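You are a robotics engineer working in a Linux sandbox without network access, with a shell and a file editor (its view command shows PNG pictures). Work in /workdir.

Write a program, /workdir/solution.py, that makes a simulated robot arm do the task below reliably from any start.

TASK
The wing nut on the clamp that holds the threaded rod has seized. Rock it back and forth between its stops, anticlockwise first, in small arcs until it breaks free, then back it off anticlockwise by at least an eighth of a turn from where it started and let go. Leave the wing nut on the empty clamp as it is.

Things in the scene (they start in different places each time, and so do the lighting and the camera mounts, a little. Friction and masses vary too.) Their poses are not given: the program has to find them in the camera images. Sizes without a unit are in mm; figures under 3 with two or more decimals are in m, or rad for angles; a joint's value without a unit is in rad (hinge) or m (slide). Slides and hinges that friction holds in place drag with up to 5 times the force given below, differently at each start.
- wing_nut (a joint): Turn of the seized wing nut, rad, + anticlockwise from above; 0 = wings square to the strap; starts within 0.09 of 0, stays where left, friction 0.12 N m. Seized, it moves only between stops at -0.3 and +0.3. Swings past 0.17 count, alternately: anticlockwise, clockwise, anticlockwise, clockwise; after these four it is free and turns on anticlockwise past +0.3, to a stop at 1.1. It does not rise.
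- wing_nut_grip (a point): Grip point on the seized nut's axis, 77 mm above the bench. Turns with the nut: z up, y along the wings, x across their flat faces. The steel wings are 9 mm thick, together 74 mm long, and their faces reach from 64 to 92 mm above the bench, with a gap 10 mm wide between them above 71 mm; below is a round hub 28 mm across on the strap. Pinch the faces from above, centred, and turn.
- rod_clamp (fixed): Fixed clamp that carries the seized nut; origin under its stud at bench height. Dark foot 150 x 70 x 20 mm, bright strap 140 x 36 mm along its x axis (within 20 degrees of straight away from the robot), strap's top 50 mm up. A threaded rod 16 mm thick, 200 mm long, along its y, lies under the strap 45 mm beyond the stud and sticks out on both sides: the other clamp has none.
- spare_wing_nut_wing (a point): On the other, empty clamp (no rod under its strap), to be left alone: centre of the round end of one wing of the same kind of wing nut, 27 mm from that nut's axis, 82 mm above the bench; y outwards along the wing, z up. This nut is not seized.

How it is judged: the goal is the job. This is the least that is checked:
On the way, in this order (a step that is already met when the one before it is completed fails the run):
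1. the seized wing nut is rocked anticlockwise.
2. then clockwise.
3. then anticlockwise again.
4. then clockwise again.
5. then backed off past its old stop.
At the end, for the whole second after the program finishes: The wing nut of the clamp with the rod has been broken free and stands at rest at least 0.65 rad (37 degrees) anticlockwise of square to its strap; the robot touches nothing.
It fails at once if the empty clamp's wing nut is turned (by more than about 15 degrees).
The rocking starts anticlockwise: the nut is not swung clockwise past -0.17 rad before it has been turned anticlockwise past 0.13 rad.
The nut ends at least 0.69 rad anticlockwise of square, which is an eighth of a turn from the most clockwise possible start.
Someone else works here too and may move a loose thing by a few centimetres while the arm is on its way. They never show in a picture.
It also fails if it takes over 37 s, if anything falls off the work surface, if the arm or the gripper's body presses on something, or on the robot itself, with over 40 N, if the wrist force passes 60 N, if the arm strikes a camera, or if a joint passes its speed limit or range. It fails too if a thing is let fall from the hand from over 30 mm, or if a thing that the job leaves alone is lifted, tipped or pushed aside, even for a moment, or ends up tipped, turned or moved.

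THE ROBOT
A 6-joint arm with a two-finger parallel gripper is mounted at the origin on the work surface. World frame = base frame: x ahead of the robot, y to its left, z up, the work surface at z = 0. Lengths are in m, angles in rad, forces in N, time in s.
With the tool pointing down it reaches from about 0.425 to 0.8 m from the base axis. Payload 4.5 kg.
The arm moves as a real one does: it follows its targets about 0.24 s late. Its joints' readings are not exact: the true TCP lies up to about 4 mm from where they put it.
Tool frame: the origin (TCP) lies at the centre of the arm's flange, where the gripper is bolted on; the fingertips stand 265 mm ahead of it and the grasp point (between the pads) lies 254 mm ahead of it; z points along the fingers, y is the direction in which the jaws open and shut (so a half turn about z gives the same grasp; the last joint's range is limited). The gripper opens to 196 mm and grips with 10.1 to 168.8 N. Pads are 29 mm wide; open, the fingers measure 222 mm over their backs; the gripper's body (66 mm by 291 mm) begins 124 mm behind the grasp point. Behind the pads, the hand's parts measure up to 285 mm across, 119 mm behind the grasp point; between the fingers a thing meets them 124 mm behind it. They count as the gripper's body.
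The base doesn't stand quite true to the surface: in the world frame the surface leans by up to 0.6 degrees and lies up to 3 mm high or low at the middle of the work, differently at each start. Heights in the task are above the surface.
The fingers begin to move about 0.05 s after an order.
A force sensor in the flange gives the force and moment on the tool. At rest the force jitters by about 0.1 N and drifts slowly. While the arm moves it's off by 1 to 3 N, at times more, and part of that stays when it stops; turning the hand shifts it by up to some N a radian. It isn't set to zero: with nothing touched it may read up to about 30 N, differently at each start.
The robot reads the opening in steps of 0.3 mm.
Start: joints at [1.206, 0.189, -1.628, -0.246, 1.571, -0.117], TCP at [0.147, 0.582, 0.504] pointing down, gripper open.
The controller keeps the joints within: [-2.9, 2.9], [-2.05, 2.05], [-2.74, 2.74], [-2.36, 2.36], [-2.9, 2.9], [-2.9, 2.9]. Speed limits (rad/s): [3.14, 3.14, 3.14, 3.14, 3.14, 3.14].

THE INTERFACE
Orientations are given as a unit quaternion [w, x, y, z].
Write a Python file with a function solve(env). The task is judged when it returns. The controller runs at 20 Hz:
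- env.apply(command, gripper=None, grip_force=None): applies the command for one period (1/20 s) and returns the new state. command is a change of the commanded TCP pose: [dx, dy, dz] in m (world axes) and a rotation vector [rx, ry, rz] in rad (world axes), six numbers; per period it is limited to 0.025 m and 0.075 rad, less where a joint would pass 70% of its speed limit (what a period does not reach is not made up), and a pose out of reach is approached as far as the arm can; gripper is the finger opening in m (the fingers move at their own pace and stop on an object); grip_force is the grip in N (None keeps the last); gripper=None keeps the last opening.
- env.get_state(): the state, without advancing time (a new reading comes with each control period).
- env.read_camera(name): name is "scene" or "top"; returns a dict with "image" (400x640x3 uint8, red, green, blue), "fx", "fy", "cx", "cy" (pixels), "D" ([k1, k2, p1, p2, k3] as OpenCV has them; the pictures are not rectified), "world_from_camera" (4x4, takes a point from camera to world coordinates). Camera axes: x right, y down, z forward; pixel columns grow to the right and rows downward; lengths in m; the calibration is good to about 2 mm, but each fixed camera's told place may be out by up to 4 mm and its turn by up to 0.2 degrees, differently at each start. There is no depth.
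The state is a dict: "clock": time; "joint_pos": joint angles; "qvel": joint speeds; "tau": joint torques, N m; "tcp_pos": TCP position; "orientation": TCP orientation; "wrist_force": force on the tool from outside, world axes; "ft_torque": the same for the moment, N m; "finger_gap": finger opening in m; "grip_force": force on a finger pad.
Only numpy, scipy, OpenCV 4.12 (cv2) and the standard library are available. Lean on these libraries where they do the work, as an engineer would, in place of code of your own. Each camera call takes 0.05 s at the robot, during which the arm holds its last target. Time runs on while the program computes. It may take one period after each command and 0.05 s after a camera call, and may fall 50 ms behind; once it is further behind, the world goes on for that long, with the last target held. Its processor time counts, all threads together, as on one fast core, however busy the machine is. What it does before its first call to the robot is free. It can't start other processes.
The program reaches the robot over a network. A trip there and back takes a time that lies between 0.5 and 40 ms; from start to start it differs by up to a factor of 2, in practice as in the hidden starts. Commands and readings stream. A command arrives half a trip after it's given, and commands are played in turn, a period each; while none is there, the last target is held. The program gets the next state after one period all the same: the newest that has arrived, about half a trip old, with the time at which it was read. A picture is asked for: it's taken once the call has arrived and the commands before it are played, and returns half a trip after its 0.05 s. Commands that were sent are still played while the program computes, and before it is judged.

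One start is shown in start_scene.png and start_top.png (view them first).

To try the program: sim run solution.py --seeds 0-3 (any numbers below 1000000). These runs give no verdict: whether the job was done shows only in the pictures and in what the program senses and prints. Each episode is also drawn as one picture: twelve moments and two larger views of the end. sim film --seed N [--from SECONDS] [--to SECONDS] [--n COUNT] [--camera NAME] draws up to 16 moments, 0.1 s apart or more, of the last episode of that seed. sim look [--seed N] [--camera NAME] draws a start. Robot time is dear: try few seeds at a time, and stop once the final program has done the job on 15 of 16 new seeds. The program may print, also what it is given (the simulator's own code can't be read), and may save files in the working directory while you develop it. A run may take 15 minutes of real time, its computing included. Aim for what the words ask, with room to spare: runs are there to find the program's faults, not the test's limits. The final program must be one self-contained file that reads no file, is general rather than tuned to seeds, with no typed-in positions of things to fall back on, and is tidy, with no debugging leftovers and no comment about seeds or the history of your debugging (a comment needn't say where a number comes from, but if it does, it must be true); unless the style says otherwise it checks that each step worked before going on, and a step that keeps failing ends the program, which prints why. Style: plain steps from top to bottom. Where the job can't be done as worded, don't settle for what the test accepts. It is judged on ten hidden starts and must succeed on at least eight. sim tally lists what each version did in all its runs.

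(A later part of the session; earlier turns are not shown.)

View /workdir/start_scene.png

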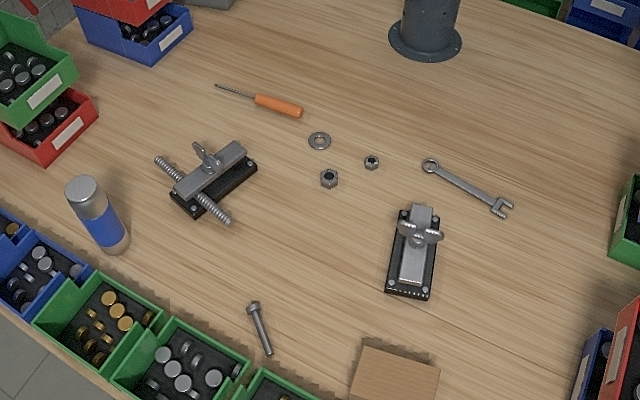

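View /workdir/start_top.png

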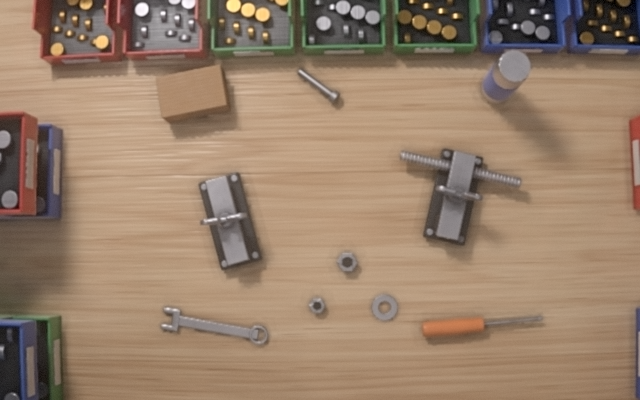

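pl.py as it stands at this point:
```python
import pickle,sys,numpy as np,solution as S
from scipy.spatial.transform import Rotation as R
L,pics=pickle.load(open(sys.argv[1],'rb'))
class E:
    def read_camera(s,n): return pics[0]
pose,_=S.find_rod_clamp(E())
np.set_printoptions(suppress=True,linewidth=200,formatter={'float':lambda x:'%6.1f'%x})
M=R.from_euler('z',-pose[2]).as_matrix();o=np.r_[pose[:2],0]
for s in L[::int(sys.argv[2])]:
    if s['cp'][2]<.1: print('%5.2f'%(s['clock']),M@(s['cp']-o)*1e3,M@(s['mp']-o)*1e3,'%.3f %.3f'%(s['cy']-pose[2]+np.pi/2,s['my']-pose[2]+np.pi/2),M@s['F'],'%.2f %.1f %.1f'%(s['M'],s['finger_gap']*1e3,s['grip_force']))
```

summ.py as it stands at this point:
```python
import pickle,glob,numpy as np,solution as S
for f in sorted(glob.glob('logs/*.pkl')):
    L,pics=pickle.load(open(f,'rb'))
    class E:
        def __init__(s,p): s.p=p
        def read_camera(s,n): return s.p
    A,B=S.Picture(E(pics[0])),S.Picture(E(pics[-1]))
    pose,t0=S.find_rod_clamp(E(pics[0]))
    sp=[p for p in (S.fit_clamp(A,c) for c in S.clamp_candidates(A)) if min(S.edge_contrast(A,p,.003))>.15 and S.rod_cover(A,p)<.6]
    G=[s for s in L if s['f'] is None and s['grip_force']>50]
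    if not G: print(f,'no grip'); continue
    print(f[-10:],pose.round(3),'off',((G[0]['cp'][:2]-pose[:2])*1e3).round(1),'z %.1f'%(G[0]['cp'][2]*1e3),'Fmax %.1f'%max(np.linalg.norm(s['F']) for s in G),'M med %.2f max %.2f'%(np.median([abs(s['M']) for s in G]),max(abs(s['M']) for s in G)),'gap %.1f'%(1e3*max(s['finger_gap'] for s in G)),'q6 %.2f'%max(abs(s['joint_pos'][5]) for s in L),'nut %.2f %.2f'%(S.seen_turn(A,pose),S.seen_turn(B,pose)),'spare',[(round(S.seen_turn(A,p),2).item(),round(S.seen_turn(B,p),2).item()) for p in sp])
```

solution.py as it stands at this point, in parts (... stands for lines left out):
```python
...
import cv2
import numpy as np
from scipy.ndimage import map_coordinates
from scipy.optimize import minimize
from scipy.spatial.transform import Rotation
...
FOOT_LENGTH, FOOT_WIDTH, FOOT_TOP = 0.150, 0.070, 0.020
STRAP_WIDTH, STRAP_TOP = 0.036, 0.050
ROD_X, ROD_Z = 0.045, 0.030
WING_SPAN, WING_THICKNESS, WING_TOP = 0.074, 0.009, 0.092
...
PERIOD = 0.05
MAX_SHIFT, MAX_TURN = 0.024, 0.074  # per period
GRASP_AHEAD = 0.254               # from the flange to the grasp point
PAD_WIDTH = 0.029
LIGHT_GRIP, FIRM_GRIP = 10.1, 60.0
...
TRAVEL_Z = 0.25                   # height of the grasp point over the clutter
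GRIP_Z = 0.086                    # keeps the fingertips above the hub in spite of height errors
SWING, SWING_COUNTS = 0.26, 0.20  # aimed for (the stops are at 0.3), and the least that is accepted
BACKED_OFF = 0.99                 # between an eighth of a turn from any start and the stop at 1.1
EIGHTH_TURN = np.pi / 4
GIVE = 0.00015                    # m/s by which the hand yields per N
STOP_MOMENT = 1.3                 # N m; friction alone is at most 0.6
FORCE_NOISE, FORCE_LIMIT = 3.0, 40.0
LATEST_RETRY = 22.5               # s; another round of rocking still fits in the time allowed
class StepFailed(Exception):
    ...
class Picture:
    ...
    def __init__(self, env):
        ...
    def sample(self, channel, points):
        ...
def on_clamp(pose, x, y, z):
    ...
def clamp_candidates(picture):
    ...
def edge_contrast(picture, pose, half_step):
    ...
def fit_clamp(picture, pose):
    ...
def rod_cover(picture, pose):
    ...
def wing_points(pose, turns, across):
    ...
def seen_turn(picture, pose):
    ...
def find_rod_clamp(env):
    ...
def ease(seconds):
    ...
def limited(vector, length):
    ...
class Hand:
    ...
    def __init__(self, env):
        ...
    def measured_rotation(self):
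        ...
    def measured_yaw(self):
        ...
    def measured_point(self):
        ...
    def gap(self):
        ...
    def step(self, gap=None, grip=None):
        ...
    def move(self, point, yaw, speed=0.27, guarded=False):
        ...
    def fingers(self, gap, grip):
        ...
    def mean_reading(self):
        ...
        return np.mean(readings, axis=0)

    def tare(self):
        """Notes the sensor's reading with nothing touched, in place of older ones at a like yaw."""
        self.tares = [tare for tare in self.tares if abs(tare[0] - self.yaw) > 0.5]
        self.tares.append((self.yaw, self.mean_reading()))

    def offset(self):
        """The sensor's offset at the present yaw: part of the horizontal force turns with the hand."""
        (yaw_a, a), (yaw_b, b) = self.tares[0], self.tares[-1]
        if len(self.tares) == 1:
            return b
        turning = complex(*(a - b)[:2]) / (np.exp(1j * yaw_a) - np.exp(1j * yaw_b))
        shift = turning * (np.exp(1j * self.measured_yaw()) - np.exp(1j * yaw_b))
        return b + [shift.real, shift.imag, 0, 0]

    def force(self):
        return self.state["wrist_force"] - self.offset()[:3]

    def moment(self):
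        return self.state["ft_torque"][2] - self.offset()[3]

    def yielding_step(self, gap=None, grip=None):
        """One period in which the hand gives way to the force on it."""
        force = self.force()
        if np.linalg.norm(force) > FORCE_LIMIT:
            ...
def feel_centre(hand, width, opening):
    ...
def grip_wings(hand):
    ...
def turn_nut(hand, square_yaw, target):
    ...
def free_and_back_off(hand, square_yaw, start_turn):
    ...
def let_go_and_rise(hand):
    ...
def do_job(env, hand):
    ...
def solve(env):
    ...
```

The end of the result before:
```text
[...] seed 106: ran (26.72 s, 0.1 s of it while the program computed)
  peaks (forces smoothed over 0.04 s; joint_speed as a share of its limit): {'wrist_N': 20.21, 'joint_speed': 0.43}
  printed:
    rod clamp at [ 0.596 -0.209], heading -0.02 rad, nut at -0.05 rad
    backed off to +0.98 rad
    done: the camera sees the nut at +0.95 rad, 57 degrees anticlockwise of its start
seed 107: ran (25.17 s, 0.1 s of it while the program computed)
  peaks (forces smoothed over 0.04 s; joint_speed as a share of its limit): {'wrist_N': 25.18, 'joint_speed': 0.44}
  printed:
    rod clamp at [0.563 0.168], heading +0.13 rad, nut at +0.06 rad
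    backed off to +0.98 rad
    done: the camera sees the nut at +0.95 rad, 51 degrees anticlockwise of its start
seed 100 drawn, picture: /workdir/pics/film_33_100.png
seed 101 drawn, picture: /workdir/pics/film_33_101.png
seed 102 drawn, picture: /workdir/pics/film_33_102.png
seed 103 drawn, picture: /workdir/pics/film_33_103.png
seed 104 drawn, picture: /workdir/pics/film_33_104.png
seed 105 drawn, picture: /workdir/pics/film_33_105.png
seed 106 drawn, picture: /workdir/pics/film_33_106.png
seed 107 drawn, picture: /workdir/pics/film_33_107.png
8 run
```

```bash
cd /workdir; rm logs/*; cat solution.py wrap.txt > dev.py; sim run dev.py --seeds 101-101; python3 pl.py $(ls logs/*) 2 | awk '$1>6.5'
```

```text
seed 101: ran (25.56 s, 0.08 s of it while the program computed)
  peaks (forces smoothed over 0.04 s; joint_speed as a share of its limit): {'wrist_N': 15.71, 'joint_speed': 0.43}
  printed:
    rod clamp at [ 0.53  -0.136], heading +0.06 rad, nut at -0.03 rad
    rocked to +0.25 rad
    rocked to -0.25 rad
    rocked to +0.25 rad
    rocked to -0.25 rad
    backed off to +0.91 rad
    done: the camera sees the nut at +0.89 rad, 53 degrees anticlockwise of its start
    /workdir/logs/l220703636592.pkl
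seed 101 drawn, picture: /workdir/pics/film_34_101.png
1 run
 6.59 [  -0.0   -0.0   86.0] [   0.5    1.7   85.9] 1.541 1.542 [  -2.3    6.9    5.1] -0.00 73.6 10.0
 6.69 [  -0.0   -0.0   86.0] [   0.5    1.7   85.9] 1.541 1.542 [  -2.3    7.0    5.2] -0.00 73.6 10.1
 6.79 [  -0.0   -0.0   86.0] [   0.3    1.1   85.9] 1.541 1.542 [   0.5   -0.1   -0.7] 0.02 77.4 0.0
 6.89 [  -0.0   -0.0   86.0] [  -0.0    0.3   85.9] 1.541 1.541 [   0.8    0.0   -0.5] 0.02 96.0 0.0
 6.99 [  -0.0   -0.0   86.0] [  -0.0    0.3   85.9] 1.541 1.541 [   0.7   -0.2   -0.4] 0.00 111.4 0.0
 7.09 [  -0.0   -0.0   86.0] [  -0.1    0.2   85.9] 1.541 1.541 [   0.9    0.1   -0.6] 0.01 113.7 0.0
 7.19 [  -0.0   -0.0   86.0] [  -0.1    0.1   85.9] 1.541 1.541 [   0.6   -0.2   -0.5] 0.02 113.9 0.0
 7.29 [   0.0    0.0   86.0] [  -0.1    0.1   85.9] 1.528 1.541 [   0.6    0.2   -0.6] 0.00 113.9 0.0
 7.39 [   0.0    0.1   86.0] [  -0.1    0.1   85.9] 1.491 1.537 [  -0.0   -0.1   -0.8] 0.02 113.9 0.0
 7.49 [   0.0    0.1   86.0] [  -0.0    0.0   86.0] 1.430 1.521 [   0.7   -0.1   -1.3] 0.03 113.9 0.0
 7.59 [   0.0    0.2   86.0] [  -0.0   -0.0   86.0] 1.347 1.488 [   0.2   -0.3   -0.1] 0.04 113.9 0.0
 7.69 [   0.0    0.3   86.0] [  -0.0   -0.0   86.0] 1.245 1.435 [   1.2    0.1   -0.8] 0.11 113.9 0.0
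 7.79 [   0.0    0.4   86.0] [  -0.0   -0.0   86.0] 1.128 1.362 [   1.4   -0.6    0.2] 0.18 113.9 0.0
 7.89 [   0.0    0.6   86.0] [  -0.0   -0.0   86.0] 0.998 1.270 [   1.8   -1.1   -0.2] 0.26 113.9 0.0
 7.99 [   0.0    0.7   86.0] [  -0.0   -0.1   86.1] 0.861 1.162 [   0.7   -1.1   -0.4] 0.30 113.9 0.0
 8.09 [   0.0    0.9   86.0] [   0.0   -0.1   86.1] 0.720 1.041 [   0.9   -1.8   -0.9] 0.38 113.9 0.0
 8.19 [   0.0    1.0   86.0] [   0.0   -0.1   86.1] 0.581 0.910 [   1.8   -3.4   -0.6] 0.52 113.9 0.0
 8.29 [   0.0    1.2   86.0] [   0.0   -0.0   86.1] 0.447 0.775 [   1.0   -3.2   -0.1] 0.63 113.9 0.0
 8.39 [   0.0    1.3   86.0] [   0.1    0.1   86.1] 0.323 0.639 [   3.1   -3.3   -0.7] 0.82 113.9 0.0
 8.49 [   0.0    1.4   86.0] [   0.1    0.2   86.1] 0.213 0.507 [   2.0   -4.3   -1.0] 0.91 113.9 0.0
 8.59 [   0.0    1.5   86.0] [   0.1    0.3   86.1] 0.120 0.383 [   0.8   -3.8    0.2] 0.97 113.9 0.0
 8.69 [   0.0    1.6   86.0] [   0.1    0.4   86.1] 0.048 0.271 [   0.9   -4.4   -0.9] 1.05 113.9 0.0
 8.79 [   0.0    1.6   86.0] [   0.2    0.5   86.1] -0.002 0.174 [   0.2   -4.5   -0.4] 1.11 113.9 0.0
 8.89 [   0.1    1.7   86.0] [   0.2    0.5   86.1] -0.027 0.096 [   0.0   -4.7   -0.7] 1.18 113.9 0.0
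 8.99 [   0.1    1.7   86.0] [   0.2    0.6   86.1] -0.030 0.039 [   0.8   -4.7   -0.0] 1.24 113.9 0.0
 9.09 [   0.1    1.7   86.0] [   0.2    0.6   86.1] -0.030 0.004 [  -0.1   -5.4   -0.5] 1.23 113.9 0.0
 9.19 [   0.1    1.7   86.0] [   0.3    0.8   86.0] -0.030 -0.014 [  -0.2   -5.0   -0.2] 1.23 113.9 0.0
 9.29 [   0.1    1.7   86.0] [   0.2    1.1   85.9] -0.030 -0.023 [  -0.3   -5.2   -1.3] 1.25 113.9 0.0
 9.39 [   0.1    1.7   86.0] [   0.1    1.3   85.8] -0.030 -0.027 [  -0.2   -4.8   -1.1] 1.24 113.9 0.0
 9.49 [   0.1    1.7   86.0] [   0.1    1.4   85.9] -0.030 -0.029 [  -0.2   -4.9   -1.0] 1.25 113.9 0.0
 9.59 [   0.1    1.7   86.0] [   0.1    1.5   86.0] -0.030 -0.029 [  -0.0   -0.3   -0.0] 0.01 110.4 0.0
 9.69 [   0.1    1.7   86.0] [   0.1    1.5   86.1] -0.030 -0.030 [   0.0   -0.2    0.3] 0.01 91.7 0.0
 9.79 [   0.1    1.7   86.0] [   0.1    1.5   86.2] -0.030 -0.030 [  -0.2   -0.3    0.5] 0.01 70.1 0.0
 9.89 [   0.1    1.7   86.0] [   0.1    1.5   86.2] -0.030 -0.030 [  -0.1   -0.1    0.5] 0.01 47.9 0.0
 9.99 [   0.1    1.7   86.0] [   0.1    1.5   86.2] -0.030 -0.030 [  -0.0   -0.4    0.5] 0.01 25.7 0.0
10.09 [   0.1    1.7   86.0] [  -0.2    1.5   86.0] -0.030 -0.030 [  -4.8    2.3    6.7] -0.12 9.1 7.7
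10.19 [   0.1    1.7   86.0] [  -0.2    1.5   86.1] -0.030 -0.031 [  -3.6    1.7    4.0] -0.19 9.1 10.1
10.29 [   0.1    1.7   86.0] [  -0.2    1.5   86.1] -0.030 -0.031 [  -3.6    1.7    3.9] -0.21 9.1 10.1
10.39 [   0.1    1.7   86.0] [  -0.2    1.5   86.1] -0.030 -0.031 [  -3.7    1.6    3.9] -0.20 9.1 10.1
10.49 [   0.1    1.7   86.0] [  -0.2    1.5   86.1] -0.030 -0.030 [   0.4   -0.2    0.5] 0.03 21.2 0.0
10.59 [   0.1    1.7   86.0] [  -0.2    1.5   86.1] -0.030 -0.030 [   0.5   -0.1    0.7] 0.04 42.3 0.0
10.69 [   0.1    1.7   86.0] [  -0.2    1.5   86.1] -0.030 -0.030 [   0.4   -0.1    0.2] 0.04 57.5 0.0
10.79 [   0.1    1.7   86.0] [  -0.2    1.5   86.1] -0.030 -0.030 [   0.5   -0.4    0.4] 0.03 59.7 0.0
10.89 [   0.1    1.7   86.0] [  -0.2    1.5   86.1] -0.030 -0.030 [   0.4   -0.4    0.4] 0.04 60.0 0.0
10.99 [  -0.1    1.7   86.0] [  -0.2    1.5   86.1] -0.030 -0.030 [   0.4   -0.2    0.5] 0.03 60.0 0.0
11.09 [  -0.2    1.7   86.0] [  -0.2    1.5   86.1] -0.030 -0.030 [   0.5   -0.2    0.3] 0.04 60.0 0.0
11.19 [  -0.2    1.7   86.0] [  -0.2    1.5   86.1] -0.030 -0.030 [   0.2   -0.3    0.6] 0.02 60.0 0.0
11.29 [  -0.2    1.7   86.0] [  -0.3    1.5   86.0] -0.030 -0.030 [  -0.1   -0.2    0.2] 0.02 47.9 0.0
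11.39 [  -0.2    1.7   86.0] [  -0.3    1.5   86.1] -0.030 -0.030 [   0.2   -0.2    0.3] 0.02 27.0 0.0
11.49 [  -0.2    1.7   86.0] [  -0.3    1.6   86.1] -0.030 -0.030 [   2.3   -1.3   -2.1] -0.16 9.1 10.3
11.59 [  -0.2    1.7   86.0] [  -0.3    1.6   86.1] -0.030 -0.030 [   1.9   -1.2   -1.7] -0.18 9.1 10.2
11.69 [  -0.2    1.7   86.0] [  -0.3    1.6   86.1] -0.030 -0.030 [   1.9   -1.7   -2.6] -0.34 9.1 17.4
11.79 [  -0.2    1.7   86.0] [  -0.3    1.6   86.1] -0.030 -0.030 [   1.5   -1.9   -2.8] -0.51 8.8 31.5
11.89 [  -0.2    1.7   86.0] [  -0.3    1.6   86.1] -0.030 -0.030 [   2.1   -2.4   -3.0] -0.54 8.8 45.7
11.99 [  -0.2    1.7   86.0] [  -0.3    1.6   86.1] -0.030 -0.030 [   1.6   -2.5   -2.9] -0.54 8.8 60.0
12.09 [  -0.2    1.7   86.0] [  -0.3    1.6   86.1] -0.030 -0.030 [   1.2   -2.6   -2.9] -0.55 8.8 60.0
12.19 [  -0.2    1.7   86.0] [  -0.3    1.6   86.1] -0.030 -0.030 [   1.0   -2.6   -2.9] -0.55 8.8 60.0
12.29 [  -0.2    1.7   86.0] [  -0.3    1.6   86.1] -0.030 -0.030 [   1.1   -2.6   -2.3] -0.52 8.8 60.0
12.39 [  -0.2    1.7   86.0] [  -0.3    1.6   86.1] -0.019 -0.030 [   0.9   -2.4   -2.3] -0.53 8.8 60.0
12.49 [  -0.2    1.7   86.0] [  -0.3    1.6   86.1] 0.012 -0.027 [   0.7   -2.3   -2.6] -0.58 8.8 60.0
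12.59 [  -0.2    1.7   86.0] [  -0.3    1.6   86.1] 0.060 -0.014 [   1.4   -2.4   -3.0] -0.57 8.8 60.0
12.69 [  -0.2    1.7   86.0] [  -0.3    1.6   86.1] 0.115 0.013 [   1.1   -2.3   -2.8] -0.61 8.8 60.0
12.79 [  -0.2    1.7   86.0] [  -0.3    1.5   86.1] 0.170 0.052 [   2.5   -2.4   -2.7] -0.59 8.8 60.0
12.89 [  -0.2    1.7   86.0] [  -0.3    1.6   86.1] 0.218 0.099 [   2.0   -2.7   -3.9] -0.65 8.8 60.0
12.99 [  -0.2    1.7   86.0] [  -0.2    1.6   86.1] 0.249 0.148 [   2.7   -3.0   -5.1] -0.70 8.8 60.0
13.09 [  -0.2    1.7   85.9] [  -0.2    1.5   86.1] 0.260 0.191 [   3.0   -3.5   -5.1] -0.68 8.8 60.0
13.19 [  -0.2    1.7   85.9] [  -0.2    1.6   86.1] 0.260 0.223 [   4.7   -3.8   -7.1] -0.68 8.8 60.0
13.29 [  -0.2    1.7   85.8] [  -0.2    1.6   86.1] 0.260 0.242 [   3.9   -3.3   -6.3] -0.71 8.8 60.0
13.39 [  -0.2    1.7   85.8] [  -0.2    1.5   86.1] 0.260 0.251 [   4.0   -3.7   -6.3] -0.70 8.8 60.0
13.49 [  -0.2    1.7   85.7] [  -0.2    1.5   86.1] 0.251 0.256 [   3.8   -3.6   -6.6] -0.70 8.8 60.0
13.59 [  -0.1    1.7   85.7] [  -0.2    1.5   86.1] 0.225 0.256 [   3.7   -3.3   -6.8] -0.70 8.8 60.0
13.69 [  -0.1    1.7   85.6] [  -0.2    1.5   86.1] 0.184 0.249 [   3.0   -3.7   -7.1] 0.31 8.8 60.0
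13.79 [  -0.1    1.6   85.6] [  -0.2    1.5   86.1] 0.130 0.226 [   2.1   -3.5   -7.9] 0.44 8.8 60.0
13.89 [  -0.1    1.6   85.5] [  -0.2    1.5   86.1] 0.067 0.191 [   0.1   -3.2   -4.9] 0.46 8.8 60.0
13.99 [  -0.1    1.6   85.5] [  -0.2    1.5   86.1] 0.000 0.144 [   0.5   -2.9   -4.1] 0.56 8.8 60.0
14.09 [  -0.1    1.6   85.5] [  -0.2    1.5   86.1] -0.067 0.088 [  -1.4   -2.1   -2.8] 0.55 8.8 60.0
14.19 [  -0.1    1.6   85.5] [  -0.2    1.5   86.1] -0.130 0.026 [  -1.8   -1.5   -1.5] 0.61 8.8 60.0
14.29 [  -0.1    1.6   85.5] [  -0.2    1.5   86.1] -0.184 -0.037 [  -3.2   -1.2   -0.4] 0.60 8.8 60.0
14.39 [  -0.1    1.6   85.5] [  -0.2    1.6   86.1] -0.225 -0.098 [  -3.4   -1.8    0.8] 0.67 8.8 60.0
14.49 [  -0.1    1.6   85.5] [  -0.2    1.5   86.1] -0.251 -0.151 [  -5.2   -1.1    1.6] 0.66 8.8 60.0
14.59 [  -0.2    1.6   85.5] [  -0.3    1.6   86.0] -0.260 -0.195 [  -5.3    1.0    2.5] 0.62 8.8 60.0
14.69 [  -0.2    1.6   85.5] [  -0.3    1.6   86.0] -0.260 -0.225 [  -5.2   -0.7    2.5] 0.68 8.8 60.0
14.79 [  -0.2    1.6   85.5] [  -0.3    1.6   86.0] -0.260 -0.242 [  -6.2   -0.1    3.2] 0.70 8.8 60.0
14.89 [  -0.3    1.6   85.5] [  -0.3    1.6   86.0] -0.260 -0.251 [  -5.4   -0.3    4.1] 0.71 8.8 60.0
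14.99 [  -0.3    1.6   85.5] [  -0.3    1.6   86.0] -0.251 -0.255 [  -5.3   -0.5    4.4] 0.73 8.8 60.0
15.09 [  -0.4    1.6   85.5] [  -0.3    1.6   86.0] -0.225 -0.255 [  -5.1   -0.6    4.8] 0.71 8.8 60.0
15.19 [  -0.4    1.6   85.5] [  -0.3    1.6   86.0] -0.184 -0.248 [  -5.2   -0.3    5.0] -0.26 8.8 60.0
15.29 [  -0.4    1.6   85.6] [  -0.3    1.6   86.0] -0.130 -0.227 [  -5.5    0.0    5.0] -0.49 8.8 60.0
15.39 [  -0.5    1.7   85.6] [  -0.3    1.6   86.0] -0.067 -0.192 [  -5.2   -0.8    4.1] -0.52 8.8 60.0
15.49 [  -0.5    1.7   85.6] [  -0.3    1.6   86.0] 0.000 -0.145 [  -3.6   -0.3    3.6] -0.52 8.8 60.0
15.59 [  -0.5    1.7   85.6] [  -0.3    1.5   86.0] 0.067 -0.089 [  -3.2   -0.7    3.1] -0.54 8.8 60.0
15.69 [  -0.5    1.7   85.6] [  -0.3    1.5   86.0] 0.130 -0.027 [  -2.6   -1.2    2.1] -0.58 8.8 60.0
15.79 [  -0.5    1.7   85.6] [  -0.2    1.5   86.1] 0.184 0.036 [  -2.2   -1.3    1.7] -0.63 8.8 60.0
15.89 [  -0.5    1.7   85.6] [  -0.2    1.5   86.1] 0.225 0.096 [  -1.8   -2.2    0.9] -0.64 8.8 60.0
15.99 [  -0.5    1.7   85.6] [  -0.2    1.5   86.1] 0.251 0.150 [  -0.4   -1.8   -0.2] -0.65 8.8 60.0
16.09 [  -0.5    1.7   85.6] [  -0.2    1.5   86.1] 0.260 0.193 [  -0.2   -2.3   -0.6] -0.66 8.8 60.0
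16.19 [  -0.5    1.7   85.6] [  -0.2    1.5   86.1] 0.260 0.224 [   0.5   -2.2   -1.3] -0.70 8.8 60.0
16.29 [  -0.5    1.7   85.6] [  -0.2    1.5   86.1] 0.260 0.242 [   0.5   -2.0   -0.6] -0.74 8.8 60.0
16.39 [  -0.5    1.7   85.6] [  -0.2    1.5   86.1] 0.260 0.251 [   1.0   -1.9   -0.8] -0.73 8.8 60.0
16.49 [  -0.5    1.7   85.6] [  -0.2    1.5   86.1] 0.251 0.256 [   1.4   -2.2   -0.6] -0.73 8.8 60.0
16.59 [  -0.5    1.7   85.6] [  -0.2    1.5   86.1] 0.225 0.256 [   1.6   -1.9   -0.7] -0.71 8.8 60.0
16.69 [  -0.5    1.7   85.6] [  -0.2    1.5   86.1] 0.184 0.248 [   2.3   -2.7   -0.4] 0.32 8.8 60.0
16.79 [  -0.5    1.7   85.6] [  -0.2    1.5   86.1] 0.130 0.226 [   2.6   -2.5    0.1] 0.52 8.8 60.0
16.89 [  -0.5    1.7   85.6] [  -0.2    1.5   86.1] 0.067 0.191 [   1.2   -2.4   -0.3] 0.49 8.8 60.0
16.99 [  -0.5    1.7   85.6] [  -0.2    1.5   86.0] 0.000 0.144 [  -0.2   -1.6    1.6] 0.51 8.8 60.0
17.09 [  -0.5    1.7   85.6] [  -0.2    1.5   86.1] -0.067 0.088 [  -0.8   -1.9    3.0] 0.55 8.8 60.0
17.19 [  -0.5    1.7   85.6] [  -0.2    1.5   86.0] -0.130 0.026 [  -1.4   -2.1    3.1] 0.58 8.8 60.0
17.29 [  -0.5    1.7   85.6] [  -0.2    1.5   86.0] -0.184 -0.037 [  -2.3   -1.4    4.1] 0.62 8.8 60.0
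17.39 [  -0.5    1.7   85.6] [  -0.3    1.6   86.0] -0.225 -0.098 [  -2.4   -1.1    5.1] 0.67 8.8 60.0
17.49 [  -0.5    1.7   85.7] [  -0.3    1.5   86.0] -0.251 -0.152 [  -3.8   -0.2    6.1] 0.67 8.8 60.0
17.59 [  -0.5    1.7   85.7] [  -0.3    1.6   86.0] -0.260 -0.195 [  -4.1    0.4    6.4] 0.65 8.8 60.0
17.69 [  -0.5    1.7   85.8] [  -0.3    1.6   86.0] -0.260 -0.225 [  -3.7    0.1    6.8] 0.68 8.8 60.0
17.79 [  -0.5    1.7   85.8] [  -0.3    1.6   86.0] -0.260 -0.242 [  -3.6   -0.2    8.0] 0.71 8.8 60.0
17.89 [  -0.5    1.7   85.9] [  -0.3    1.6   86.0] -0.260 -0.250 [  -3.9   -0.4    7.4] 0.70 8.8 60.0
17.99 [  -0.6    1.7   86.0] [  -0.3    1.6   86.0] -0.255 -0.255 [  -4.1   -0.3    7.7] 0.69 8.8 60.0
18.09 [  -0.6    1.7   86.0] [  -0.3    1.6   86.0] -0.239 -0.255 [  -4.0   -0.1    7.9] 0.70 8.8 60.0
18.19 [  -0.6    1.7   86.1] [  -0.3    1.6   86.0] -0.212 -0.252 [  -3.9   -0.1    7.9] 0.22 8.8 60.0
18.29 [  -0.6    1.7   86.2] [  -0.3    1.6   86.0] -0.176 -0.240 [  -3.4   -0.1    8.4] -0.47 8.8 60.0
18.39 [  -0.6    1.7   86.3] [  -0.3    1.6   86.0] -0.131 -0.218 [  -3.0   -0.6    8.5] -0.46 8.8 60.0
18.49 [  -0.6    1.7   86.3] [  -0.3    1.6   86.0] -0.077 -0.186 [  -0.5   -1.0    5.1] -0.49 8.8 60.0
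18.59 [  -0.6    1.7   86.4] [  -0.3    1.6   86.0] -0.015 -0.145 [   0.9   -2.3    4.1] -0.50 8.8 60.0
18.69 [  -0.6    1.7   86.4] [  -0.3    1.6   86.0] 0.052 -0.095 [   2.0   -2.8    3.7] -0.52 8.8 60.0
18.79 [  -0.6    1.7   86.4] [  -0.3    1.6   86.1] 0.126 -0.038 [   3.4   -3.1    2.1] -0.54 8.8 60.0
18.89 [  -0.6    1.7   86.4] [  -0.3    1.6   86.0] 0.203 0.027 [   4.2   -3.0    1.0] -0.57 8.8 60.0
18.99 [  -0.6    1.7   86.4] [  -0.3    1.5   86.1] 0.283 0.097 [   5.6   -3.1    0.0] -0.62 8.8 60.0
19.09 [  -0.5    1.6   86.4] [  -0.3    1.5   86.1] 0.365 0.171 [   5.6   -4.3   -1.4] -0.69 8.8 60.0
19.19 [  -0.5    1.6   86.4] [  -0.3    1.5   86.1] 0.447 0.249 [   6.0   -3.8   -2.6] -0.76 8.8 60.0
19.29 [  -0.4    1.6   86.4] [  -0.3    1.5   86.1] 0.527 0.328 [   7.6   -4.4   -4.1] -0.79 8.8 60.0
19.39 [  -0.3    1.6   86.4] [  -0.2    1.6   86.1] 0.604 0.409 [   8.7   -4.8   -5.2] -0.85 8.8 60.0
19.49 [  -0.3    1.6   86.3] [  -0.2    1.5   86.1] 0.677 0.488 [   9.3   -5.1   -7.7] -0.91 8.8 60.0
19.59 [  -0.2    1.6   86.3] [  -0.2    1.6   86.1] 0.745 0.565 [   9.8   -4.6   -9.4] -0.98 8.8 60.0
19.69 [  -0.1    1.5   86.2] [  -0.2    1.6   86.1] 0.807 0.639 [  10.4   -3.9  -10.2] -1.01 8.8 60.0
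19.79 [   0.0    1.5   86.0] [  -0.1    1.6   86.1] 0.861 0.708 [   9.6   -4.5   -9.6] -1.10 8.8 60.0
19.89 [   0.1    1.5   85.9] [  -0.1    1.6   86.1] 0.906 0.771 [   7.3   -3.4   -6.9] -1.15 8.8 60.0
19.99 [   0.2    1.5   85.9] [  -0.0    1.6   86.1] 0.942 0.828 [   4.9   -2.8   -3.5] -1.23 8.8 60.0
20.09 [   0.2    1.5   85.9] [   0.0    1.6   86.1] 0.969 0.876 [   3.0   -1.7   -1.0] -1.26 8.8 60.0
20.19 [   0.2    1.5   85.9] [   0.1    1.6   86.0] 0.985 0.915 [   0.8   -0.7    0.9] -1.33 8.8 60.0
20.29 [   0.2    1.5   85.9] [   0.0    1.7   85.9] 0.915 0.944 [  -0.4   -0.8    0.8] -0.76 13.1 0.0
20.39 [   0.2    1.5   85.9] [  -0.0    1.7   85.8] 0.915 0.939 [  -0.4   -0.4    0.8] -0.78 31.2 0.0
20.49 [   0.2    1.5   85.9] [   0.1    1.6   85.9] 0.915 0.928 [   0.6    0.2    0.6] -0.74 37.8 0.0
20.59 [   0.2    1.5   85.9] [   0.2    1.6   85.9] 0.915 0.922 [   0.0    0.5    0.5] -0.73 38.8 0.0
20.69 [   0.2    1.5   86.9] [   0.3    1.5   86.0] 0.915 0.918 [  -0.2   -0.2    1.0] -0.75 38.8 0.0
20.79 [   0.2    1.5   94.8] [   0.2    1.4   85.9] 0.915 0.916 [   0.3   -0.1    1.1] -0.73 38.8 0.0
```

```bash
cd /workdir; python3 - <<'E'
s=open('solution.py').read()
a=s.index('    def offset(self)'); b=s.index('    def force(self)')
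s=s[:a]+'''    def offset(self):
        """The sensor's offset at the present yaw, from the tares on either side of it.

        Part of the horizontal force turns with the hand; the rest shifts in step with the yaw.
        """
        (yaw_a, a), (yaw_b, b) = self.tares[0], self.tares[-1]
        if len(self.tares) == 1:
            return b
        yaw, change = self.measured_yaw(), a - b
        turned = (np.exp(1j * yaw) - np.exp(1j * yaw_b)) / (np.exp(1j * yaw_a) - np.exp(1j * yaw_b))
        horizontal = complex(*change[:2]) * turned
        return b + np.r_[horizontal.real, horizontal.imag, change[2:] * (yaw - yaw_b) / (yaw_a - yaw_b)]

'''+s[b:]
s=s.replace('from the tares on either side of it.','from the tares taken at two yaws.')
open('solution.py','w').write(s)
E
rm logs/*; cat solution.py wrap.txt > dev.py; sim run dev.py --seeds 101-101 | grep -v rocked; python3 summ.py;  sim run solution.py --seeds 200-207 | grep -v 'rocked to [+-]0.2[456]'
```

```text
seed 101: ran (25.91 s, 0.08 s of it while the program computed)
  peaks (forces smoothed over 0.04 s; joint_speed as a share of its limit): {'wrist_N': 15.5, 'joint_speed': 0.43}
  printed:
    rod clamp at [ 0.53  -0.136], heading +0.06 rad, nut at -0.03 rad
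    backed off to +0.98 rad
    done: the camera sees the nut at +0.97 rad, 57 degrees anticlockwise of its start
    /workdir/logs/l220738937847.pkl
seed 101 drawn, picture: /workdir/pics/film_35_101.png
1 run
937847.pkl [ 0.53  -0.136  0.057] off [-0.3  1.7] z 86.0 Fmax 16.7 M med 0.54 max 0.72 gap 8.8 q6 1.39 nut -0.03 0.97 spare [(0.43, 0.43)]
seed 200: ran (25.12 s, 0.13 s of it while the program computed)
  peaks (forces smoothed over 0.04 s; joint_speed as a share of its limit): {'wrist_N': 27.07, 'joint_speed': 0.44}
  printed:
    rod clamp at [0.561 0.187], heading -0.19 rad, nut at -0.04 rad
    backed off to +0.98 rad
    done: the camera sees the nut at +0.99 rad, 59 degrees anticlockwise of its start
seed 201: ran (24.99 s, 0.07 s of it while the program computed)
  peaks (forces smoothed over 0.04 s; joint_speed as a share of its limit): {'wrist_N': 28.07, 'joint_speed': 0.43}
  printed:
    rod clamp at [0.6   0.179], heading +0.05 rad, nut at +0.04 rad
    backed off to +0.98 rad
    done: the camera sees the nut at +0.99 rad, 54 degrees anticlockwise of its start
seed 202: ran (24.66 s, 0.08 s of it while the program computed)
  peaks (forces smoothed over 0.04 s; joint_speed as a share of its limit): {'wrist_N': 21.25, 'joint_speed': 0.44}
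  printed:
    rod clamp at [0.536 0.166], heading +0.11 rad, nut at +0.08 rad
    backed off to +0.98 rad
    done: the camera sees the nut at +0.95 rad, 50 degrees anticlockwise of its start
seed 203: ran (24.97 s, 0.06 s of it while the program computed)
  peaks (forces smoothed over 0.04 s; joint_speed as a share of its limit): {'wrist_N': 27.68, 'joint_speed': 0.43}
  printed:
    rod clamp at [0.576 0.166], heading -0.16 rad, nut at +0.06 rad
    backed off to +0.98 rad
    done: the camera sees the nut at +0.98 rad, 53 degrees anticlockwise of its start
seed 204: ran (24.87 s)
  peaks (forces smoothed over 0.04 s; joint_speed as a share of its limit): {'wrist_N': 27.6, 'joint_speed': 0.44}
  printed:
    rod clamp at [0.558 0.2  ], heading -0.16 rad, nut at +0.05 rad
    backed off to +0.98 rad
    done: the camera sees the nut at +0.99 rad, 54 degrees anticlockwise of its start
seed 205: ran (25.1 s, 0.12 s of it while the program computed)
  peaks (forces smoothed over 0.04 s; joint_speed as a share of its limit): {'wrist_N': 18.38, 'joint_speed': 0.43}
  printed:
    rod clamp at [0.589 0.151], heading -0.19 rad, nut at +0.09 rad
    backed off to +0.98 rad
    done: the camera sees the nut at +1.00 rad, 52 degrees anticlockwise of its start
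seed 206: ran (25.1 s, 0.07 s of it while the program computed)
  peaks (forces smoothed over 0.04 s; joint_speed as a share of its limit): {'wrist_N': 19.52, 'joint_speed': 0.43}
  printed:
    rod clamp at [0.585 0.165], heading -0.11 rad, nut at +0.04 rad
    backed off to +0.98 rad
    done: the camera sees the nut at +0.98 rad, 54 degrees anticlockwise of its start
seed 207: ran (25.04 s, 0.11 s of it while the program computed)
  peaks (forces smoothed over 0.04 s; joint_speed as a share of its limit): {'wrist_N': 25.42, 'joint_speed': 0.43}
  printed:
    rod clamp at [0.523 0.173], heading +0.04 rad, nut at +0.09 rad
    backed off to +0.98 rad
    done: the camera sees the nut at +0.98 rad, 51 degrees anticlockwise of its start
seed 200 drawn, picture: /workdir/pics/film_43_200.png
seed 201 drawn, picture: /workdir/pics/film_43_201.png
seed 202 drawn, picture: /workdir/pics/film_43_202.png
seed 203 drawn, picture: /workdir/pics/film_43_203.png
seed 204 drawn, picture: /workdir/pics/film_43_204.png
seed 205 drawn, picture: /workdir/pics/film_43_205.png
seed 206 drawn, picture: /workdir/pics/film_43_206.png
seed 207 drawn, picture: /workdir/pics/film_43_207.png
8 run
```

```bash
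cd /workdir; sim run solution.py --seeds 208-215 | grep -v 'rocked to [+-]0.2[456]' | grep -v drawn; sim tally | tail -30; python3 - <<'E'
import cv2,glob,numpy as np
t=[]
for s in range(200,216):
    im=cv2.imread(glob.glob('pics/film_*_%d.png'%s)[0])
    a=cv2.resize(im[0:225,0:300],(480,360),interpolation=cv2.INTER_CUBIC); b=cv2.resize(im[675:,600:],(480,360),interpolation=cv2.INTER_AREA)
    t.append(np.hstack([a[50:340,20:420],b[50:340,20:420]]))
for k in (0,1):
    u=t[8*k:8*k+8]; cv2.imwrite('end%d.png'%k,np.vstack([np.hstack(u[i:i+2]) for i in range(0,8,2)]))
E
```

View /workdir/end0.png

View /workdir/end1.png

```text
seed 208: ran (25.36 s, 0.07 s of it while the program computed)
  peaks (forces smoothed over 0.04 s; joint_speed as a share of its limit): {'wrist_N': 22.21, 'joint_speed': 0.43}
  printed:
    rod clamp at [0.594 0.19 ], heading +0.02 rad, nut at -0.05 rad
    backed off to +0.98 rad
    done: the camera sees the nut at +0.97 rad, 58 degrees anticlockwise of its start
seed 209: ran (26.09 s, 0.12 s of it while the program computed)
  peaks (forces smoothed over 0.04 s; joint_speed as a share of its limit): {'wrist_N': 22.4, 'joint_speed': 0.44}
  printed:
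    rod clamp at [ 0.513 -0.157], heading -0.29 rad, nut at -0.05 rad
    backed off to +0.98 rad
    done: the camera sees the nut at +0.97 rad, 58 degrees anticlockwise of its start
seed 210: ran (26.1 s, 0.12 s of it while the program computed)
  peaks (forces smoothed over 0.04 s; joint_speed as a share of its limit): {'wrist_N': 27.54, 'joint_speed': 0.44}
  printed:
    rod clamp at [ 0.502 -0.175], heading +0.07 rad, nut at +0.02 rad
    backed off to +0.98 rad
    done: the camera sees the nut at +0.98 rad, 55 degrees anticlockwise of its start
seed 211: ran (25.1 s, 0.07 s of it while the program computed)
  peaks (forces smoothed over 0.04 s; joint_speed as a share of its limit): {'wrist_N': 25.56, 'joint_speed': 0.44}
  printed:
    rod clamp at [0.541 0.16 ], heading +0.08 rad, nut at +0.04 rad
    backed off to +0.98 rad
    done: the camera sees the nut at +0.96 rad, 53 degrees anticlockwise of its start
seed 212: ran (26.07 s)
  peaks (forces smoothed over 0.04 s; joint_speed as a share of its limit): {'wrist_N': 22.66, 'joint_speed': 0.43}
  printed:
    rod clamp at [ 0.518 -0.208], heading +0.17 rad, nut at +0.03 rad
    backed off to +0.98 rad
    done: the camera sees the nut at +0.96 rad, 53 degrees anticlockwise of its start
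seed 213: ran (26.39 s, 0.12 s of it while the program computed)
  peaks (forces smoothed over 0.04 s; joint_speed as a share of its limit): {'wrist_N': 28.24, 'joint_speed': 0.43}
  printed:
    rod clamp at [ 0.535 -0.142], heading -0.05 rad, nut at -0.08 rad
    backed off to +0.98 rad
    done: the camera sees the nut at +0.97 rad, 60 degrees anticlockwise of its start
seed 214: ran (24.95 s, 0.07 s of it while the program computed)
  peaks (forces smoothed over 0.04 s; joint_speed as a share of its limit): {'wrist_N': 25.61, 'joint_speed': 0.44}
  printed:
    rod clamp at [0.507 0.162], heading +0.24 rad, nut at +0.04 rad
    backed off to +0.98 rad
    done: the camera sees the nut at +0.96 rad, 53 degrees anticlockwise of its start
seed 215: ran (25.34 s, 0.07 s of it while the program computed)
  peaks (forces smoothed over 0.04 s; joint_speed as a share of its limit): {'wrist_N': 28.32, 'joint_speed': 0.43}
  printed:
    rod clamp at [0.59  0.135], heading +0.21 rad, nut at -0.03 rad
    backed off to +0.98 rad
    done: the camera sees the nut at +0.95 rad, 56 degrees anticlockwise of its start
8 run
versions 1-2: 12 runs
version 3, exp1.py: 1 runs, on seeds 0; peak wrist force 48 N, highest fall 0 mm, largest shift of a thing to be left alone 0 mm
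version 4, dev.py: 6 runs, on seeds 0-5; peak wrist force 28 N, highest fall 0 mm, largest shift of a thing to be left alone 0 mm
version 5, f1.py: 1 runs, on seeds 0; peak wrist force 52 N, highest fall 0 mm, largest shift of a thing to be left alone 0 mm
version 6, f2.py: 1 runs, on seeds 3; peak wrist force 21 N, highest fall 0 mm, largest shift of a thing to be left alone 0 mm
version 7, f1.py: 1 runs, on seeds 0; peak wrist force 67 N, highest fall 0 mm, largest shift of a thing to be left alone 0 mm
version 8, f3.py: 1 runs, on seeds 0; peak wrist force 28 N, highest fall 0 mm, largest shift of a thing to be left alone 0 mm
version 9, f4.py: 1 runs, on seeds 3; peak wrist force 23 N, highest fall 0 mm, largest shift of a thing to be left alone 0 mm
version 10, f1.py: 1 runs, on seeds 0; peak wrist force 38 N, highest fall 0 mm, largest shift of a thing to be left alone 0 mm
version 11, solution.py: 8 runs, on seeds 100-107; peak wrist force 26 N, highest fall 0 mm, largest shift of a thing to be left alone 0 mm
version 12, dev.py: 1 runs, on seeds 101; peak wrist force 16 N, highest fall 0 mm, largest shift of a thing to be left alone 0 mm
version 13, dev.py: 1 runs, on seeds 101; peak wrist force 16 N, highest fall 0 mm, largest shift of a thing to be left alone 0 mm
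version 14, solution.py as it stands: 16 runs, on seeds 200-215; peak wrist force 28 N, highest fall 0 mm, largest shift of a thing to be left alone 0 mm
```

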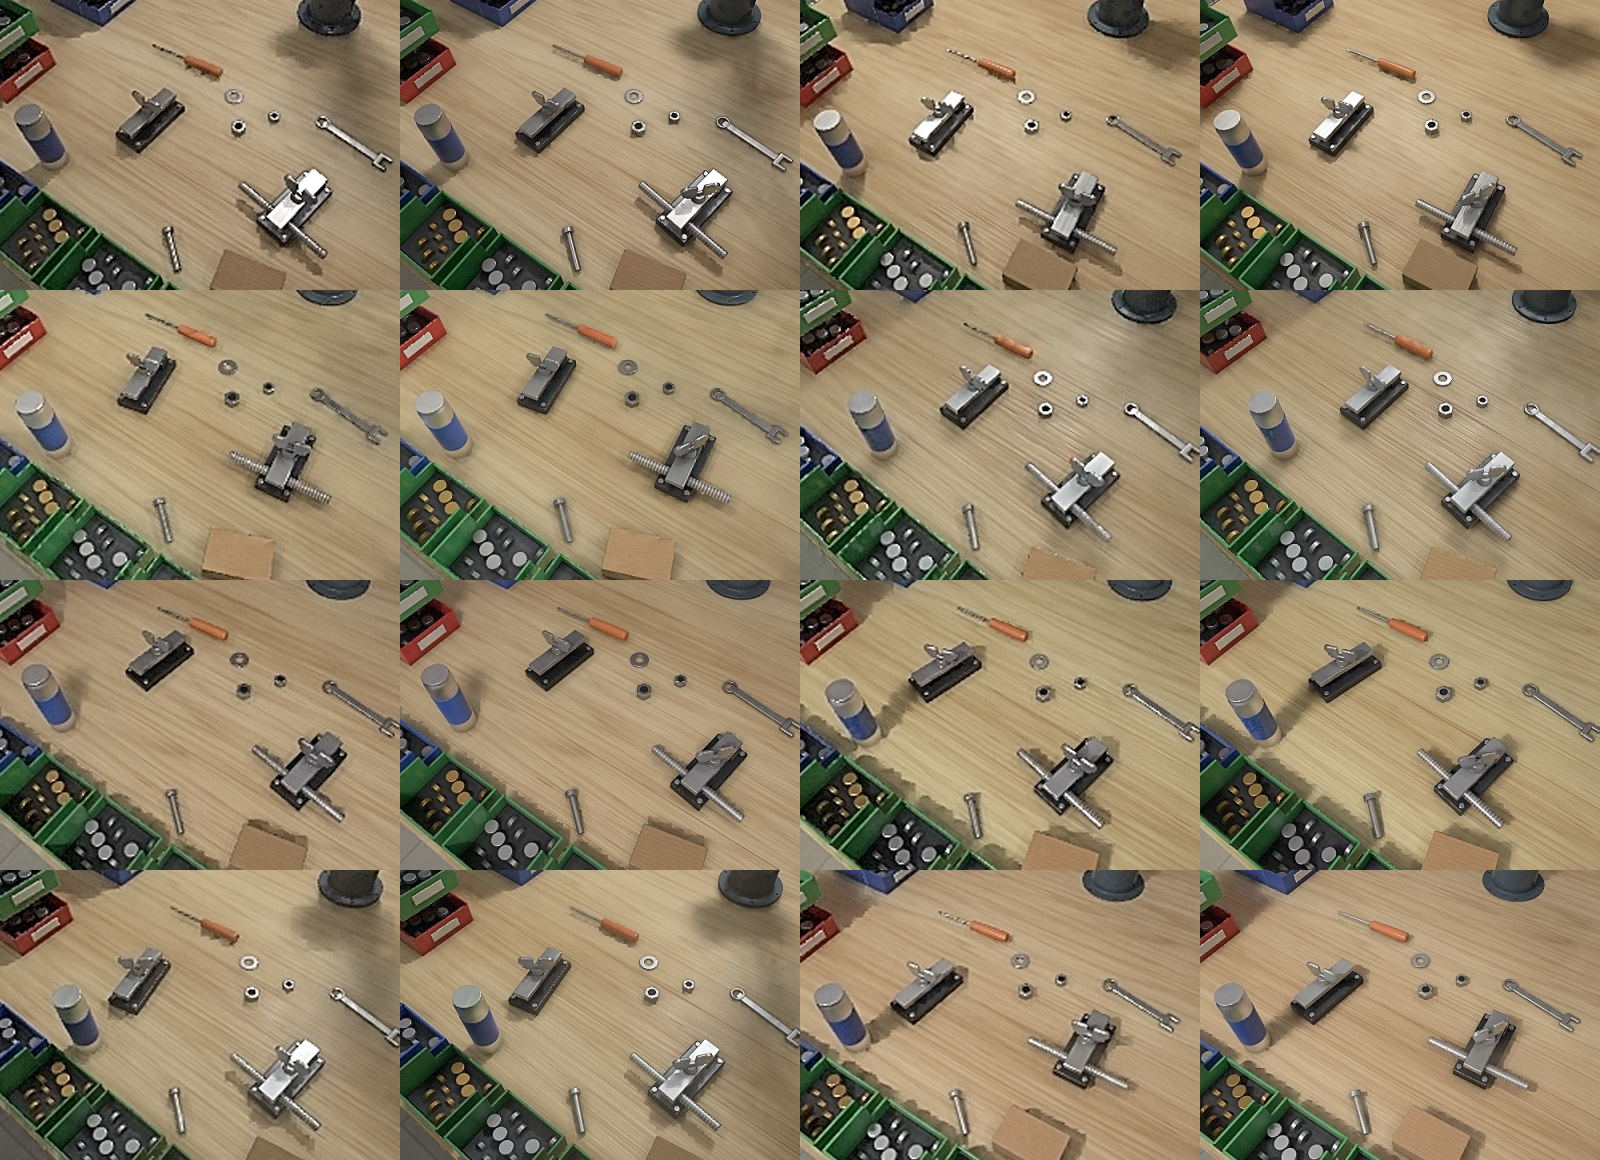

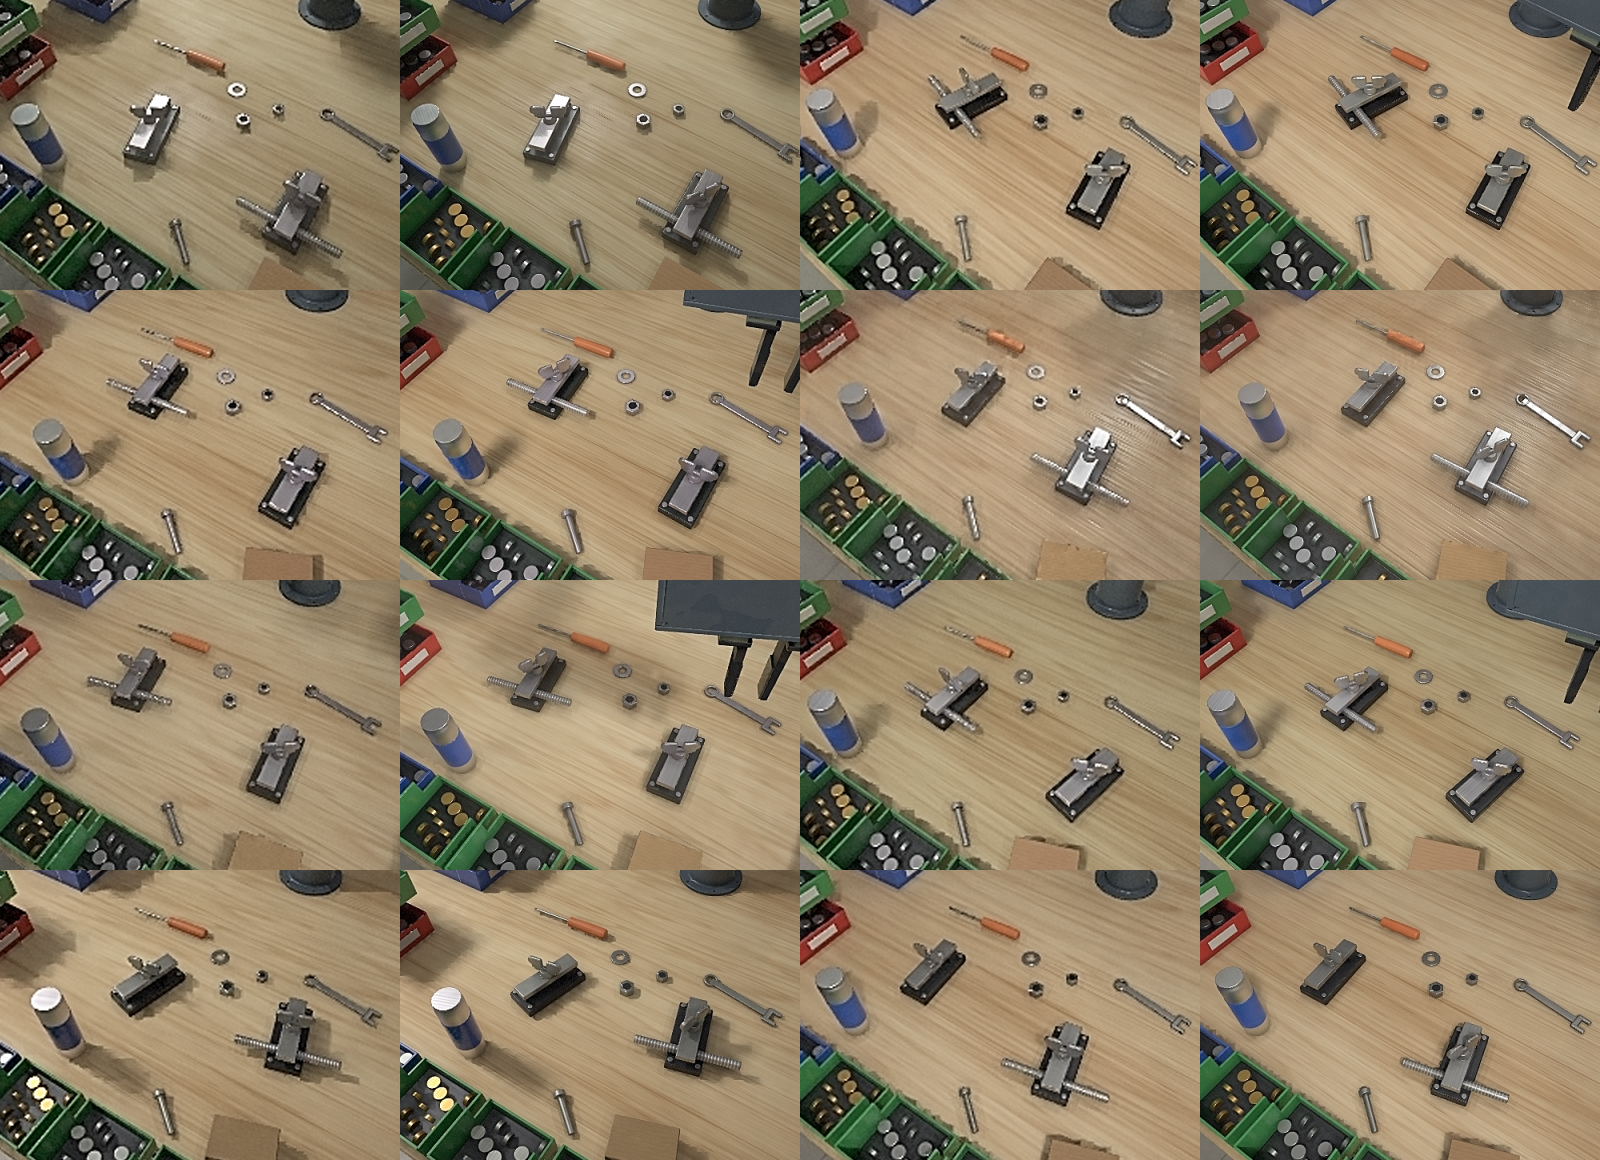

